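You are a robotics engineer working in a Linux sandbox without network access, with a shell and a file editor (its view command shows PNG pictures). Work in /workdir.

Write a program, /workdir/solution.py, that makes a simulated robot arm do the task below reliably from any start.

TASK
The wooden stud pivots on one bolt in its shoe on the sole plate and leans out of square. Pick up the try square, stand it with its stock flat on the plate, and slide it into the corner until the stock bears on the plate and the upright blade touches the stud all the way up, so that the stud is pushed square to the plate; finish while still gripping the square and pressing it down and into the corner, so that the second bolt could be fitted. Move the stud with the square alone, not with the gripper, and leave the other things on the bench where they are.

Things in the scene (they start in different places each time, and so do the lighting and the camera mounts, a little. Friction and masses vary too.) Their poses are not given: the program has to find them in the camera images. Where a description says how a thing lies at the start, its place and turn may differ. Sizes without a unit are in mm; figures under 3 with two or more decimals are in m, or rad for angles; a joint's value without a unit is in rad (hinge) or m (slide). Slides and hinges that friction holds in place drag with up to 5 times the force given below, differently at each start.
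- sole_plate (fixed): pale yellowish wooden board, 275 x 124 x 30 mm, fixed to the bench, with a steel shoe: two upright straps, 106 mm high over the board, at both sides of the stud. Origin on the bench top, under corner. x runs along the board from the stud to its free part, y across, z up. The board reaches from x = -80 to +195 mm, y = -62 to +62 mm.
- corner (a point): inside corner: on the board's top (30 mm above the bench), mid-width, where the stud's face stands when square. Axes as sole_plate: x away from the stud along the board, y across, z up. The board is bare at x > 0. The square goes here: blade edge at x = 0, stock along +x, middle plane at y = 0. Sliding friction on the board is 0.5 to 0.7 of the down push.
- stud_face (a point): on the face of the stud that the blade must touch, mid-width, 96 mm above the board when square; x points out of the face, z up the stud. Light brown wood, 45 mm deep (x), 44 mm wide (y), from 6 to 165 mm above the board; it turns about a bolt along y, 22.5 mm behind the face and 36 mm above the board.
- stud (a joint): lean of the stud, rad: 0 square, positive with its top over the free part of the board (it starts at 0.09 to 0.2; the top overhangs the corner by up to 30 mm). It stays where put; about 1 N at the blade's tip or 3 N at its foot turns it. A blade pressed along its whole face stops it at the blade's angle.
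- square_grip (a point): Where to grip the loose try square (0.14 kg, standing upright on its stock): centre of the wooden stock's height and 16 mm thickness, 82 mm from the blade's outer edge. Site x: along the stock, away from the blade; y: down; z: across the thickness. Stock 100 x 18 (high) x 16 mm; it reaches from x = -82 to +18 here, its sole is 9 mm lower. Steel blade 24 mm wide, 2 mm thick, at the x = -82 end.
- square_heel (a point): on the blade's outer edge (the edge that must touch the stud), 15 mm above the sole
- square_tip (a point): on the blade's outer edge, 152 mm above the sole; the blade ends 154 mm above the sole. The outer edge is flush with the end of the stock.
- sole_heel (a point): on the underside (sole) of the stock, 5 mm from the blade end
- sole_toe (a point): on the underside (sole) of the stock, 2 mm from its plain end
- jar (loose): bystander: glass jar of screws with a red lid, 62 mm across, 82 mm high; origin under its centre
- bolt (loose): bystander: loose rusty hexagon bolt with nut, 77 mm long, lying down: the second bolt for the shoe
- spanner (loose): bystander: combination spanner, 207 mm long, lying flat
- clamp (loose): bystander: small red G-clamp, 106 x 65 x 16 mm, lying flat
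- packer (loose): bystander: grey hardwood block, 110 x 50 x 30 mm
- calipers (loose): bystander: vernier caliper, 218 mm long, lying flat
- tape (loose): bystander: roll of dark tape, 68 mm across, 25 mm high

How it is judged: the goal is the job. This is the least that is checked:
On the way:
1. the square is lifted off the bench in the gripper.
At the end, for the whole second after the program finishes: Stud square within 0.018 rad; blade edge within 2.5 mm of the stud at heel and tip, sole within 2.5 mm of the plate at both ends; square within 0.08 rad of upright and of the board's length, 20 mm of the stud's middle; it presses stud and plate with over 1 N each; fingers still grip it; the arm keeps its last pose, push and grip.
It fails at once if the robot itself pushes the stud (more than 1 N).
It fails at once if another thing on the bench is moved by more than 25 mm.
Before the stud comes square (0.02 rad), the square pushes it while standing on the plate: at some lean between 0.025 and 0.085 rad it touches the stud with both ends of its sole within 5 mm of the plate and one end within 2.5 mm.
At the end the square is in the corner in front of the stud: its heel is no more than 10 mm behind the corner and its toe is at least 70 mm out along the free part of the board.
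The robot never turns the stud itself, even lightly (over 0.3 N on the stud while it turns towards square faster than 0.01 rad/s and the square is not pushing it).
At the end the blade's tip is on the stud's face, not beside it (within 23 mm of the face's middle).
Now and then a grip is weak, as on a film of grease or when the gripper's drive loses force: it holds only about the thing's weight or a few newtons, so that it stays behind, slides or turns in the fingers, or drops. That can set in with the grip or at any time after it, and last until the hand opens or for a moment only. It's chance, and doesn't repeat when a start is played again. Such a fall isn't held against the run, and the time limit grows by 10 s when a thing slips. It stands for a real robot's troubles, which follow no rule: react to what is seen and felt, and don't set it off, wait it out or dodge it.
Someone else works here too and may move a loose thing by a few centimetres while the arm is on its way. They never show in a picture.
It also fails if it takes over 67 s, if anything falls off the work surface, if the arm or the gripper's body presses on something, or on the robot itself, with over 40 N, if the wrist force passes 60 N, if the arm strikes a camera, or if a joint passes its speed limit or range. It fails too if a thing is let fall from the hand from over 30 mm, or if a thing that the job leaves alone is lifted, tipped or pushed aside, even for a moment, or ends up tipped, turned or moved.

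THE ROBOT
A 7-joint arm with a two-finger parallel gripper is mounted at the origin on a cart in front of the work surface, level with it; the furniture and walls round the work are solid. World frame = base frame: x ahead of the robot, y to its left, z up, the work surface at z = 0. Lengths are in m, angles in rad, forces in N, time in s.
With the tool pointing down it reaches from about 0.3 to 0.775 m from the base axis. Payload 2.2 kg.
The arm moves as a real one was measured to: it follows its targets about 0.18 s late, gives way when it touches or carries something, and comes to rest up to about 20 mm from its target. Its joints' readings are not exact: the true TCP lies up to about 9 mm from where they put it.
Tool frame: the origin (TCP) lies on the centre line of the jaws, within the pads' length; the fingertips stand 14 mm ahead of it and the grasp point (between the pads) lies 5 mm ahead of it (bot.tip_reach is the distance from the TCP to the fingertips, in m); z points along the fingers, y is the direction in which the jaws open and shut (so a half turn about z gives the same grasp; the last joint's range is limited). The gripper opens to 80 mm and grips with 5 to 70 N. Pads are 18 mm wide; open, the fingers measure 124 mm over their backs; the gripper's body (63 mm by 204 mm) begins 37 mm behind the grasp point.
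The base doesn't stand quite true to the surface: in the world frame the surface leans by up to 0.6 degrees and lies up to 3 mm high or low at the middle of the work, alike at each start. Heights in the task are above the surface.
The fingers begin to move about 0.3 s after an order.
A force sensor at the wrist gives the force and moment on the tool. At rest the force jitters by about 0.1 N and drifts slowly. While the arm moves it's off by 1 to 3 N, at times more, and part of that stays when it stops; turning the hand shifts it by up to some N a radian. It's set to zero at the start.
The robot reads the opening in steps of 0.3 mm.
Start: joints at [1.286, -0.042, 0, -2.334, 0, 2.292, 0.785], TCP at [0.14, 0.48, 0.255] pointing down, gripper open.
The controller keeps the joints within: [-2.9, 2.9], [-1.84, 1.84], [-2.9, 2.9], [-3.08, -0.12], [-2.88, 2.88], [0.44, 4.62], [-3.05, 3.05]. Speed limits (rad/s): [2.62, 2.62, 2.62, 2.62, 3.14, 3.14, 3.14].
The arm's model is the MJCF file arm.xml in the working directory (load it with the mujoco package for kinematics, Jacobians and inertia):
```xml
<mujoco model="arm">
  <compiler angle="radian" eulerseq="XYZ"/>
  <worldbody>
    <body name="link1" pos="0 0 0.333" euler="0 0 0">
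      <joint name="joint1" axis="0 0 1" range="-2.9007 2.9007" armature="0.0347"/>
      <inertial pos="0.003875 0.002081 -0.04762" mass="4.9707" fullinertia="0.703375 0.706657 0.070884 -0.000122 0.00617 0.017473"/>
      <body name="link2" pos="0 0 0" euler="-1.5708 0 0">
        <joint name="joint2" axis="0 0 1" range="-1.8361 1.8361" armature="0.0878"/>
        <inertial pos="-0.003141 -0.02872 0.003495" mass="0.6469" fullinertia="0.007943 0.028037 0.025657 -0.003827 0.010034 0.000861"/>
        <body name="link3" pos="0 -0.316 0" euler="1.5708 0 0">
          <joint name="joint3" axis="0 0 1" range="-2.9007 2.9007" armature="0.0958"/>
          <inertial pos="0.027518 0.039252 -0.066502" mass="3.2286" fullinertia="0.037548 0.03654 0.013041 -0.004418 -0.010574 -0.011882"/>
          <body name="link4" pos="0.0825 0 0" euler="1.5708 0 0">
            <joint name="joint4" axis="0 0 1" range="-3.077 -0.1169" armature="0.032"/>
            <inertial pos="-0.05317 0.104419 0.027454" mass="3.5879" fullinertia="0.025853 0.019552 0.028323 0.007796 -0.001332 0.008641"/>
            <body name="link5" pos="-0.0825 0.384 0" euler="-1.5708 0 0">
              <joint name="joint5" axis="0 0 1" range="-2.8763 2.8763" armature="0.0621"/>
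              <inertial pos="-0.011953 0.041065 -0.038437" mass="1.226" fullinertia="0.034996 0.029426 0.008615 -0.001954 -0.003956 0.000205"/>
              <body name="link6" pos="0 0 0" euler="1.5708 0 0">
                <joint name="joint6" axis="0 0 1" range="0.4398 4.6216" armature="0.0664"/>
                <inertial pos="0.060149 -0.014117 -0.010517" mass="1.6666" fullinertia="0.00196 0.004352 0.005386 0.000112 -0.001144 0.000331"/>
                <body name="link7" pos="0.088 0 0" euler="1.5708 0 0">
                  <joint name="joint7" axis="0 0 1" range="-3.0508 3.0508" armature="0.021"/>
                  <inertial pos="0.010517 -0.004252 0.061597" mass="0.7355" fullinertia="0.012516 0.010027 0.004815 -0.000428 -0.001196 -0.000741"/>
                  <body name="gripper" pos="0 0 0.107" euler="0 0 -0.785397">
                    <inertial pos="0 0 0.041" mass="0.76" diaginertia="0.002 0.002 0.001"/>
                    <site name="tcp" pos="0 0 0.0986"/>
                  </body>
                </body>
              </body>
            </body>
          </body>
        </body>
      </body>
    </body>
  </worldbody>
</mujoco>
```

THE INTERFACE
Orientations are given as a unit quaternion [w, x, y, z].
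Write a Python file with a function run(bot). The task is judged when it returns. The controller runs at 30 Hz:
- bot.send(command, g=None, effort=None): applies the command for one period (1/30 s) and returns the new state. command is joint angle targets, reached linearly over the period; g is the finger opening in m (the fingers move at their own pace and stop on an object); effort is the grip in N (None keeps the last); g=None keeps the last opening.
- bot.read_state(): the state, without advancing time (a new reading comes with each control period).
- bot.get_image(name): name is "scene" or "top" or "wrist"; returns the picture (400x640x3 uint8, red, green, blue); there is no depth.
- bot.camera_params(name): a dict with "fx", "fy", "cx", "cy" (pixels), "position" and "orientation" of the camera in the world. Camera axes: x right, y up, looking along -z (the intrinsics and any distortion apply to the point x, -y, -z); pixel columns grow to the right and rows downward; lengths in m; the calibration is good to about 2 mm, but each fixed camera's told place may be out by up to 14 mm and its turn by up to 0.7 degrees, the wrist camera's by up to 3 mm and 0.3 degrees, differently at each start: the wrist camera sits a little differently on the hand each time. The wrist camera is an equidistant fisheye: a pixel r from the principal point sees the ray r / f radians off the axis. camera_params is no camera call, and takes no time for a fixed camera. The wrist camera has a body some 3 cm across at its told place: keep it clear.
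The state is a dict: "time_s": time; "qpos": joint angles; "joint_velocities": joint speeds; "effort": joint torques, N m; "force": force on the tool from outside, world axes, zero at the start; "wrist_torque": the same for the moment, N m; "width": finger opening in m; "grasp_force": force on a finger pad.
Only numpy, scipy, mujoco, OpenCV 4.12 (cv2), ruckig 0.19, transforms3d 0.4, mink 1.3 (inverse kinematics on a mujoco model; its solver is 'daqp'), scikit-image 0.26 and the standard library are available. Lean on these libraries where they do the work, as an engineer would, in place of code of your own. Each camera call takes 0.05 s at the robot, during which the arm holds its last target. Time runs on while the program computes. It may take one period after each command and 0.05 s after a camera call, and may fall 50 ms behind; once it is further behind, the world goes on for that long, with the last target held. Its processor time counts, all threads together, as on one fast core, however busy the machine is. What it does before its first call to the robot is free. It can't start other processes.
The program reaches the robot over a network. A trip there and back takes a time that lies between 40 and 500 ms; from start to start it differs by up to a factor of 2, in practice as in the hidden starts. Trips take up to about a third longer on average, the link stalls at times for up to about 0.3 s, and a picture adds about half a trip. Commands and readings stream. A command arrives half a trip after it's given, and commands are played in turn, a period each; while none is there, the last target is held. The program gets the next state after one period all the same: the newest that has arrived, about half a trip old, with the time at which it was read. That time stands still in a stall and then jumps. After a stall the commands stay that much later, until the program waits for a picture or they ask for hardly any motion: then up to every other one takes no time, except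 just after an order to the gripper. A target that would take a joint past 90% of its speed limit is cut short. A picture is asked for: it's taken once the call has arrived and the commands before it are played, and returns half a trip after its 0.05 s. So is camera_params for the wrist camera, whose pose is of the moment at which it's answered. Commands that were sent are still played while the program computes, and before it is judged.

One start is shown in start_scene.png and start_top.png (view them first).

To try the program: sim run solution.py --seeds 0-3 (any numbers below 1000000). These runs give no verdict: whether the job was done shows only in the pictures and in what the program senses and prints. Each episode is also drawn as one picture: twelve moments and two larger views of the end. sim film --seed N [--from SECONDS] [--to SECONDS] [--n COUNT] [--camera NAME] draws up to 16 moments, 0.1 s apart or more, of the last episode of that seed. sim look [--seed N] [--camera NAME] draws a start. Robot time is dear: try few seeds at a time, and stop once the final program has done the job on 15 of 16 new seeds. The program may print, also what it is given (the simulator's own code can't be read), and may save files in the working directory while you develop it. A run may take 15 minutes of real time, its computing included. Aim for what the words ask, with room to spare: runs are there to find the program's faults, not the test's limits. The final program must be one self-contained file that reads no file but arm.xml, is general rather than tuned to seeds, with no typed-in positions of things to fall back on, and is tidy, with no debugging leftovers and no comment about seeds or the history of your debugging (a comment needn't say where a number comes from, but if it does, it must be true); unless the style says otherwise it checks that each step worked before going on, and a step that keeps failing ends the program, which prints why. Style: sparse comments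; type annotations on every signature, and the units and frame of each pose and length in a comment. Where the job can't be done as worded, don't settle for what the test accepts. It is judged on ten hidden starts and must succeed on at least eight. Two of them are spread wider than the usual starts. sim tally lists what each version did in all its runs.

View /workdir/start_scene.png

View /workdir/start_top.png

```bash
cd /workdir; ls -la; sim --help; sim run --help; sim look --help; sim film --help; nproc; python -V
```

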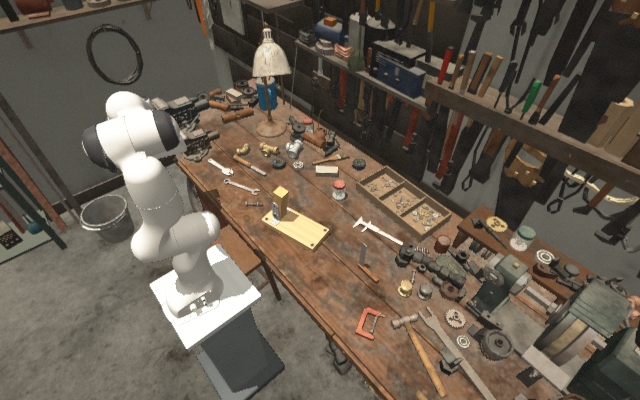

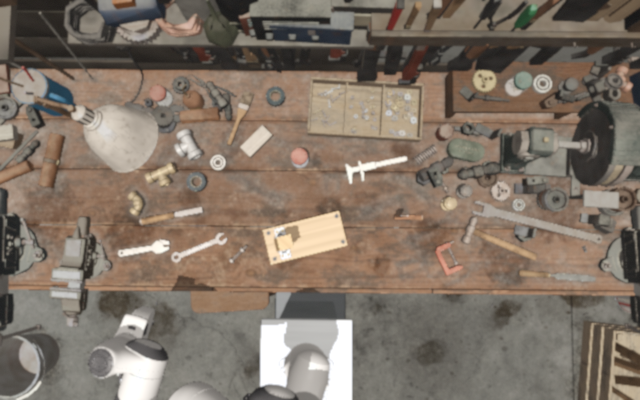

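```text
total 804
drwxr-xr-x  3 agent agent   4096 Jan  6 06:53 .
drwxr-xr-x 23 root  root    4096 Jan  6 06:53 ..
-rw-r--r--  1 agent agent   2541 Jan  1  1970 arm.xml
drwxr-xr-x  2 agent agent   4096 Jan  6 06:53 pics
-rw-r--r--  1 agent agent 459955 Jan  1  1970 start_scene.png
-rw-r--r--  1 agent agent 342542 Jan  1  1970 start_top.png
usage: sim [-h] {run,look,film,tally} ...

positional arguments:
  {run,look,film,tally}

options:
  -h, --help            show this help message and exit
usage: sim run [-h] [--seeds SEEDS] [--film] program

positional arguments:
  program

options:
  -h, --help     show this help message and exit
  --seeds SEEDS
  --film
usage: sim look [-h] [--seed SEED] [--camera CAMERA]

options:
  -h, --help       show this help message and exit
  --seed SEED
  --camera CAMERA
usage: sim film [-h] [--seed SEED] [--from START] [--to STOP] [--n N]
                [--camera CAMERA]

options:
  -h, --help       show this help message and exit
  --seed SEED
  --from START
  --to STOP
  --n N
  --camera CAMERA
4
Python 3.13.15
```

```bash
cd /workdir; for s in 0 1 2 3 4 5; do sim look --seed $s --camera top; done; sim look --seed 0 --camera wrist; sim look --seed 0;  ls pics; sim tally
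```

```text
picture: /workdir/pics/look_1.png
picture: /workdir/pics/look_2.png
picture: /workdir/pics/look_3.png
picture: /workdir/pics/look_4.png
picture: /workdir/pics/look_5.png
picture: /workdir/pics/look_6.png
picture: /workdir/pics/look_7.png
picture: /workdir/pics/look_8.png
look_1.png
look_2.png
look_3.png
look_4.png
look_5.png
look_6.png
look_7.png
look_8.png
no runs yet
```

```bash
cd /workdir; python -c "
import cv2,numpy as np
I=[cv2.imread(f'pics/look_{i}.png') for i in range(1,9)]
print([i.shape for i in I])
cv2.imwrite('m.png',np.vstack([np.hstack(I[i:i+2]) for i in (0,2,4,6)]))"
```

View /workdir/m.png

```text
[(400, 640, 3), (400, 640, 3), (400, 640, 3), (400, 640, 3), (400, 640, 3), (400, 640, 3), (400, 640, 3), (400, 640, 3)]
```

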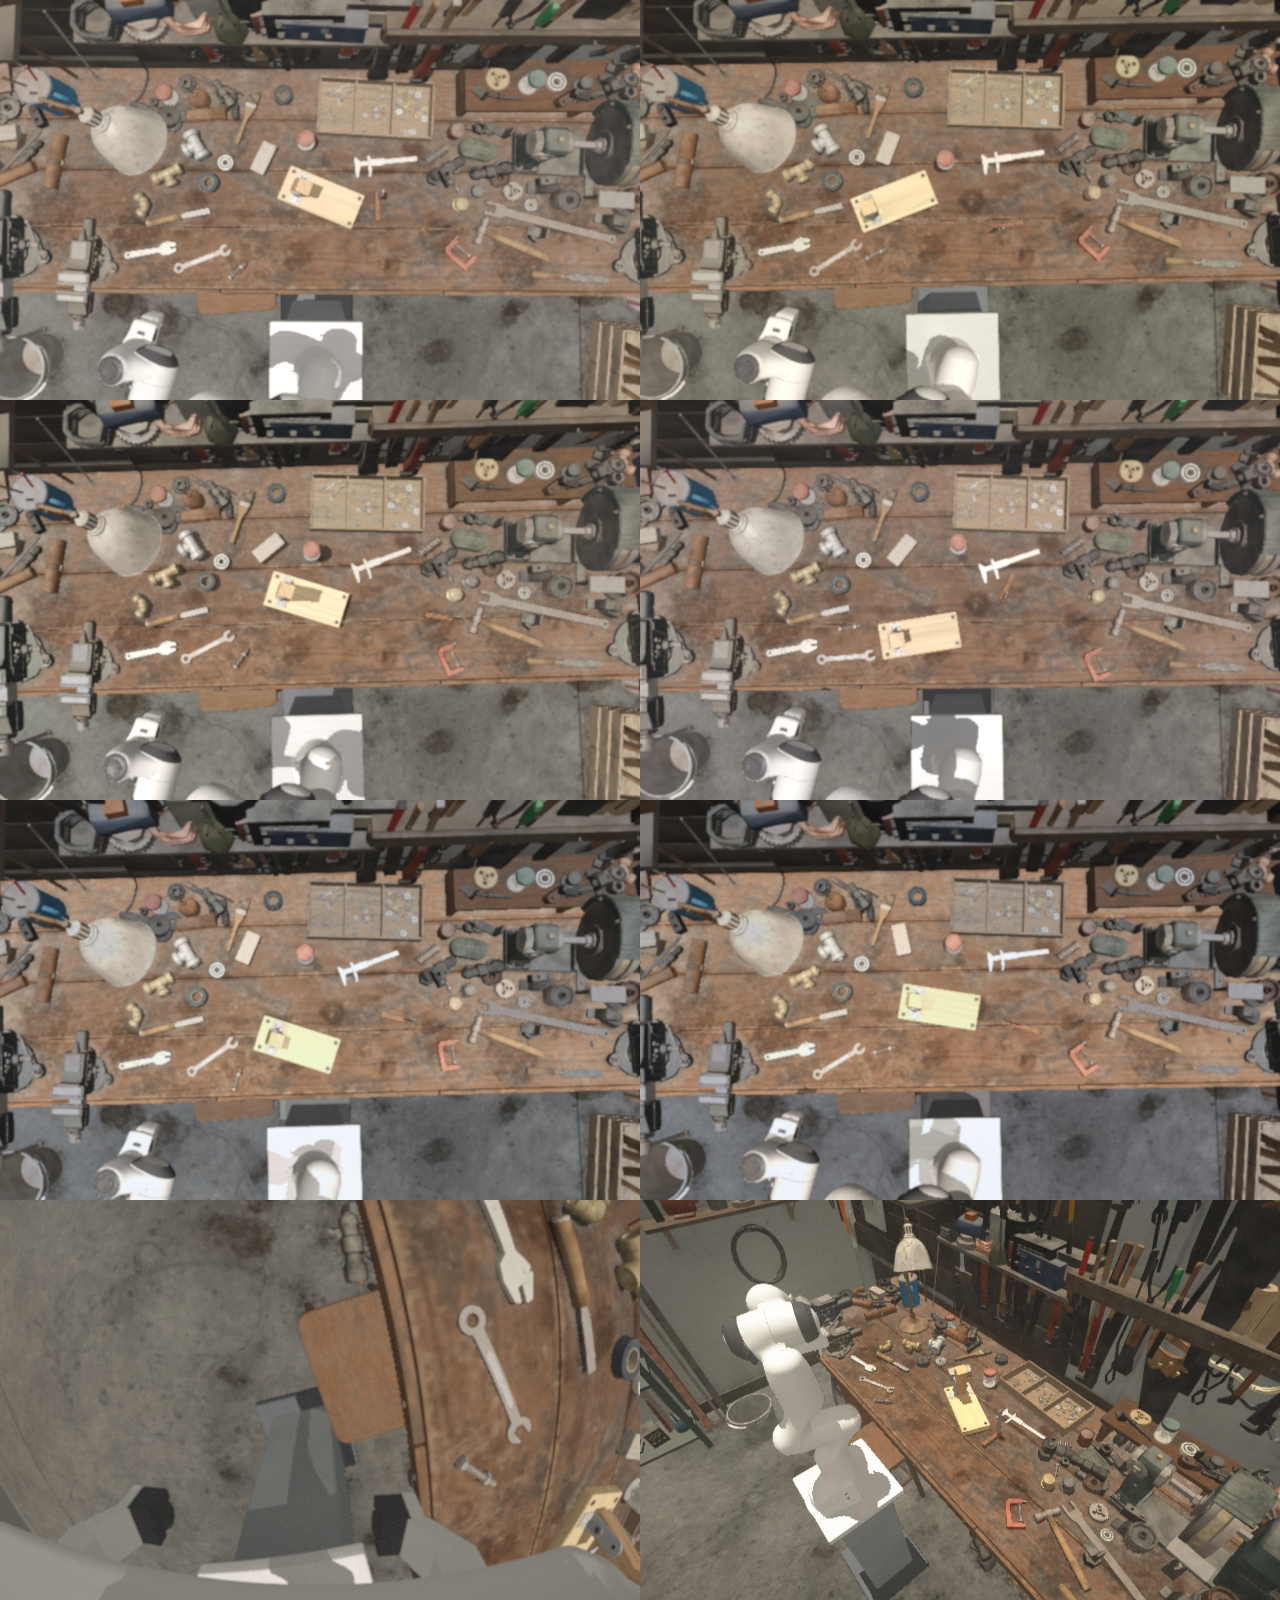

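```bash
cd /workdir; mkdir -p data; cat > probe.py <<'E'
import numpy as np, mujoco, pickle, time, os
from scipy.spatial.transform import Rotation as Rot
m=mujoco.MjModel.from_xml_path('arm.xml'); d=mujoco.MjData(m)
def fk(q):
    d.qpos[:]=q; mujoco.mj_kinematics(m,d); mujoco.mj_comPos(m,d)
    return d.site_xpos[0].copy(), d.site_xmat[0].reshape(3,3).copy()
def ik(p,R,q):
    q=q.copy()
    for i in range(50):
        p0,R0=fk(q); J=np.zeros((6,7)); mujoco.mj_jacSite(m,d,J[:3],J[3:],0)
        e=np.r_[p-p0,Rot.from_matrix(R@R0.T).as_rotvec()]
        J[:,2]=0
        q+=np.clip(J.T@np.linalg.solve(J@J.T+1e-4*np.eye(6),e),-.3,.3)
    return q
def down(y): return Rot.from_euler('z',y).as_matrix()@np.diag([1,-1,-1.])
def run(bot):
    log=[];shots=[]
    s=bot.read_state(); print(s, bot.tip_reach, [a for a in dir(bot) if a[0]!='_'])
    def shot(n):
        t=bot.read_state()['time_s']
        im=bot.get_image(n); c=bot.camera_params(n); s=bot.read_state()
        shots.append((n,im,c,s)); print(n,t,s['time_s'])
        return c
    for n in ('top','scene','wrist'): c=shot(n); print(c)
    q=np.array(s['qpos']); p,R=fk(q)
    w=c['orientation']; print(R, R.T@(np.array(c['position'])-p), R.T@Rot.from_quat(w,scalar_first=True).as_matrix())
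    for p,y,T in [((.45,.05,.30),0,2.2),((.45,-.2,.30),0,1.5),((.5,-.2,.24),-1.57,1.8),((.5,0.05,.26),-1.57,1.5),((.5,-.1,.26),1.57,2.6)]:
        q1=ik(np.array(p),down(y),ik(np.array(p),down(y/2),q)); n=int(T*30)
        for i in range(n+30):
            u=min(1,(i+1)/n); u=u**3*(10-15*u+6*u*u); c=q+(q1-q)*u
            s=bot.send(c); log.append((c,s))
        q=q1; print(np.round(q,2),np.round(np.array(s['qpos'])-q,4),np.round(fk(s['qpos'])[0]-p,4),np.round(s['force'],2),np.round(s['wrist_torque'],3))
        shot('wrist')
    pickle.dump((log,shots),open(f'data/p{len(os.listdir("data"))}.pkl','wb'))
E
sim run probe.py --seeds 0-2; ls data
```

```text
seed 0: ran (17.72 s)
  peaks (forces smoothed over 0.04 s; joint_speed as a share of its limit): {'wrist_N': 1.09, 'joint_speed': 0.68}
  printed:
    {'time_s': 0.0, 'qpos': array([ 1.28589737e+00, -3.65835078e-02,  1.05219657e-04, -2.33420090e+00,
           -4.11210787e-08,  2.29260415e+00,  7.85404952e-01]), 'joint_velocities': array([-6.46794108e-04, -9.32465391e-06, -5.97719437e-04,  3.73161193e-04,
            2.57580855e-04,  7.60325702e-04,  2.31380888e-04]), 'effort': array([ -0.14002985, -27.56151778,  -0.16858749,  21.17627488,
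             0.47303455,   2.40146752,   0.03952662]), 'force': array([0., 0., 0.]), 'wrist_torque': array([-0.00151885, -0.00098245, -0.0022846 ]), 'grasp_force': 0.0, 'width': 0.08064} 0.0136 ['IKError', 'camera_params', 'get_image', 'read_state', 'send', 'tip_reach']
    top 0.0 0.125
    {'fx': 477.3454155911414, 'fy': 477.3454155911414, 'cx': 318.19743860950734, 'cy': 201.85391840213435, 'position': array([ 0.49611231, -0.00320512,  1.67615418]), 'orientation': array([-0.70587849, -0.01542647,  0.01595596,  0.70798516])}
    scene 0.125 0.2667
    {'fx': 342.20055546190207, 'fy': 342.20055546190207, 'cx': 320.3665700111039, 'cy': 200.2052925708327, 'position': array([-0.08369703, -0.8032899 ,  1.1520866 ]), 'orientation': array([ 0.86785725,  0.353593  , -0.11489655, -0.32953691])}
    wrist 0.2667 0.5417
    {'fx': 309.70691628693146, 'fy': 309.70691628693146, 'cx': 318.2638235020809, 'cy': 201.9279330557188, 'position': array([0.18109172, 0.54514487, 0.33115452]), 'orientation': array([ 0.97432943, -0.1748854 ,  0.0247877 , -0.13958089])}
    [[ 2.80963393e-01  9.59717447e-01 -1.41183208e-03]
     [ 9.59705392e-01 -2.80966940e-01 -4.81030800e-03]
     [-5.01321466e-03 -3.42240635e-06 -9.99987434e-01]] [ 0.07403355  0.02063595 -0.07927482] [[ 3.11360603e-04  9.39332845e-01  3.43006866e-01]
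     [ 9.99999814e-01 -1.12893250e-04 -5.98577547e-04]
     [-5.23540390e-04  3.43006989e-01 -9.39332706e-01]]
    [ 0.11 -0.24  0.   -2.43  0.    2.19  0.9 ] [ 0.0118  0.033  -0.0133  0.0125 -0.      0.0216 -0.0199] [ 0.0078  0.0004 -0.0076] [ 0.73 -0.73 -0.05] [-0.026 -0.061 -0.012]
    wrist 3.7417 3.9917
    [-0.42 -0.13  0.   -2.3   0.    2.18  0.37] [ 0.0145 -0.0124 -0.0121 -0.0312 -0.      0.029   0.0225] [-0.0039  0.0031 -0.0054] [ 0.78 -0.7  -0.15] [-0.033 -0.049 -0.008]
    wrist 6.4917 6.7333
    [-0.38  0.09  0.   -2.22 -0.    2.3   1.97] [ 0.0005 -0.011  -0.0048 -0.0233  0.      0.0013 -0.0216] [-0.0084  0.0009 -0.004 ] [-0.13 -1.83 -0.1 ] [-0.092 -0.094 -0.012]
    wrist 9.5333 9.7917
    [ 0.1  -0.04  0.   -2.32 -0.    2.28  2.46] [ 0.0009  0.032  -0.0001  0.014   0.      0.0176 -0.0186] [ 0.0066  0.001  -0.0086] [-0.07 -1.76 -0.08] [-0.074 -0.083 -0.014]
    wrist 12.2917 12.55
    [-0.2  -0.02  0.   -2.3  -0.    2.27 -0.98] [ 0.0121  0.0113 -0.0046 -0.0111  0.      0.0219  0.0261] [ 0.      0.0039 -0.0086] [-0.18  0.12 -0.09] [-0.053 -0.017 -0.004]
    wrist 16.1417 16.3917
seed 1: ran (17.52 s)
  peaks (forces smoothed over 0.04 s; joint_speed as a share of its limit): {'wrist_N': 1.43, 'joint_speed': 0.68}
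  printed:
    {'time_s': 0.0, 'qpos': array([ 1.28590057e+00, -3.65805718e-02,  1.00751955e-04, -2.33420408e+00,
            8.63856000e-07,  2.29261263e+00,  7.85398620e-01]), 'joint_velocities': array([-0.0005546 ,  0.00022481,  0.00060511,  0.00091857,  0.00033672,
            0.00028177,  0.000412  ]), 'effort': array([ -0.13914407, -27.55492678,  -0.16541895,  21.18412073,
             0.47890573,   2.40399892,   0.03942342]), 'force': array([0., 0., 0.]), 'wrist_torque': array([ 0.00225446, -0.00515811,  0.00152608]), 'grasp_force': 0.0, 'width': 0.08064} 0.0136 ['IKError', 'camera_params', 'get_image', 'read_state', 'send', 'tip_reach']
    top 0.0 0.1167
    {'fx': 477.3454155911414, 'fy': 477.3454155911414, 'cx': 318.19743860950734, 'cy': 201.85391840213435, 'position': array([ 0.48593902, -0.01087692,  1.66537115]), 'orientation': array([-0.70029064, -0.00876861,  0.0084306 ,  0.7137542 ])}
    scene 0.1167 0.25
    {'fx': 342.20055546190207, 'fy': 342.20055546190207, 'cx': 320.3665700111039, 'cy': 200.2052925708327, 'position': array([-0.06409081, -0.78256879,  1.1469916 ]), 'orientation': array([ 0.87028273,  0.3543614 , -0.12518975, -0.31837635])}
    wrist 0.25 0.475
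    {'fx': 309.70691628693146, 'fy': 309.70691628693146, 'cx': 318.2638235020809, 'cy': 201.9279330557188, 'position': array([0.1810934 , 0.54514424, 0.33115502]), 'orientation': array([ 0.97432949, -0.17488524,  0.02478763, -0.13958069])}
    [[ 2.80959103e-01  9.59718703e-01 -1.41198723e-03]
     [ 9.59706660e-01 -2.80962651e-01 -4.80781509e-03]
     [-5.01086574e-03 -4.29413608e-06 -9.99987446e-01]] [ 0.07403327  0.02063748 -0.07927725] [[ 3.07311301e-04  9.39332157e-01  3.43008754e-01]
     [ 9.99999815e-01 -1.08788702e-04 -5.98009573e-04]
     [-5.24414145e-04  3.43008874e-01 -9.39332017e-01]]
    [ 0.11 -0.24  0.   -2.43  0.    2.19  0.9 ] [ 0.0118  0.033  -0.0132  0.0125 -0.      0.0216 -0.0199] [ 0.0078  0.0004 -0.0076] [-0.71  0.1   0.06] [-0.001 -0.033  0.   ]
    wrist 3.675 3.9
    [-0.42 -0.13  0.   -2.3   0.    2.18  0.37] [ 0.0144 -0.0124 -0.0121 -0.0312 -0.      0.029   0.0225] [-0.0039  0.0031 -0.0054] [-0.79  0.03  0.04] [-0.004 -0.022 -0.004]
    wrist 6.4 6.625
    [-0.38  0.09  0.   -2.22 -0.    2.3   1.97] [ 0.0004 -0.0111 -0.0048 -0.0234  0.      0.0012 -0.0216] [-0.0084  0.0009 -0.004 ] [-0.99  1.05  0.08] [-0.038 -0.093 -0.009]
    wrist 9.425 9.65
    [ 0.1  -0.04  0.   -2.32 -0.    2.28  2.46] [ 0.0009  0.032  -0.0001  0.014   0.      0.0176 -0.0186] [ 0.0066  0.001  -0.0086] [-0.59  0.86 -0.03] [-0.016 -0.088 -0.011]
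    wrist 12.1583 12.3667
    [-0.2  -0.02  0.   -2.3  -0.    2.27 -0.98] [ 0.0121  0.0113 -0.0046 -0.0111  0.      0.0219  0.026 ] [ 0.      0.0039 -0.0086] [ 0.13  0.23 -0.12] [-0.056 -0.016 -0.004]
    wrist 15.9667 16.2
seed 2: ran (17.63 s)
  peaks (forces smoothed over 0.04 s; joint_speed as a share of its limit): {'wrist_N': 1.09, 'joint_speed': 0.68}
  printed:
    {'time_s': 0.0, 'qpos': array([ 1.28590488e+00, -3.65804622e-02,  1.02812380e-04, -2.33420119e+00,
           -2.62158181e-06,  2.29261520e+00,  7.85400755e-01]), 'joint_velocities': array([ 3.76669974e-04,  4.76355819e-04,  3.02233802e-04, -8.64609265e-05,
            2.58891871e-04, -3.99136012e-05,  2.17119161e-04]), 'effort': array([ -0.14014875, -27.56097657,  -0.17526973,  21.17620299,
             0.47484022,   2.40191484,   0.03239741]), 'force': array([0., 0., 0.]), 'wrist_torque': array([ 0.00056778,  0.00296214, -0.00161329]), 'grasp_force': 0.0, 'width': 0.08064} 0.0136 ['IKError', 'camera_params', 'get_image', 'read_state', 'send', 'tip_reach']
    top 0.0 0.2083
    {'fx': 477.3454155911414, 'fy': 477.3454155911414, 'cx': 318.19743860950734, 'cy': 201.85391840213435, 'position': array([ 0.47941763, -0.02222356,  1.70321311]), 'orientation': array([-0.69591617, -0.01846367,  0.01463828,  0.71773637])}
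    scene 0.2083 0.3583
    {'fx': 342.20055546190207, 'fy': 342.20055546190207, 'cx': 320.3665700111039, 'cy': 200.2052925708327, 'position': array([-0.09092209, -0.79714397,  1.15278339]), 'orientation': array([ 0.87266075,  0.35148808, -0.1239664 , -0.31551811])}
    wrist 0.3583 0.5583
    {'fx': 309.70691628693146, 'fy': 309.70691628693146, 'cx': 318.2638235020809, 'cy': 201.9279330557188, 'position': array([0.18109657, 0.54514376, 0.33115585]), 'orientation': array([ 0.9743295 , -0.17488522,  0.02478768, -0.13958067])}
    [[ 2.80952835e-01  9.59720544e-01 -1.40787023e-03]
     [ 9.59708523e-01 -2.80956362e-01 -4.80344528e-03]
     [-5.00551522e-03 -1.60348916e-06 -9.99987472e-01]] [ 0.07403232  0.02064419 -0.07927622] [[ 3.00795646e-04  9.39330326e-01  3.43013773e-01]
     [ 9.99999819e-01 -1.03640143e-04 -5.93105228e-04]
     [-5.21571730e-04  3.43013889e-01 -9.39330187e-01]]
    [ 0.11 -0.24  0.   -2.43  0.    2.19  0.9 ] [ 0.0118  0.033  -0.0133  0.0125 -0.      0.0216 -0.0199] [ 0.0078  0.0004 -0.0076] [-0.2  -0.22  0.02] [ 0.002 -0.035 -0.004]
    wrist 3.75 3.9667
    [-0.42 -0.13  0.   -2.3   0.    2.18  0.37] [ 0.0145 -0.0124 -0.0121 -0.0312 -0.      0.029   0.0225] [-0.0039  0.0031 -0.0054] [-0.25 -0.2   0.09] [-0.007 -0.029  0.002]
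    wrist 6.475 6.675
    [-0.38  0.09  0.   -2.22 -0.    2.3   1.97] [ 0.0005 -0.011  -0.0048 -0.0233  0.      0.0013 -0.0216] [-0.0084  0.0009 -0.004 ] [-0.29 -0.02 -0.05] [-0.036 -0.109  0.001]
    wrist 9.475 9.7667
    [ 0.1  -0.04  0.   -2.32 -0.    2.28  2.46] [ 0.0009  0.032  -0.0001  0.014   0.      0.0176 -0.0186] [ 0.0066  0.001  -0.0086] [-0.37 -0.05 -0.02] [-0.011 -0.088  0.001]
    wrist 12.275 12.4917
    [-0.2  -0.02  0.   -2.3  -0.    2.27 -0.98] [ 0.0121  0.0113 -0.0046 -0.0111  0.      0.0219  0.026 ] [ 0.      0.0039 -0.0086] [0.04 0.17 0.13] [-0.055 -0.023  0.002]
    wrist 16.0917 16.3083
seed 0 drawn, picture: /workdir/pics/film_3_0.png
seed 1 drawn, picture: /workdir/pics/film_3_1.png
seed 2 drawn, picture: /workdir/pics/film_3_2.png
3 run
p0.pkl
p1.pkl
p2.pkl
```

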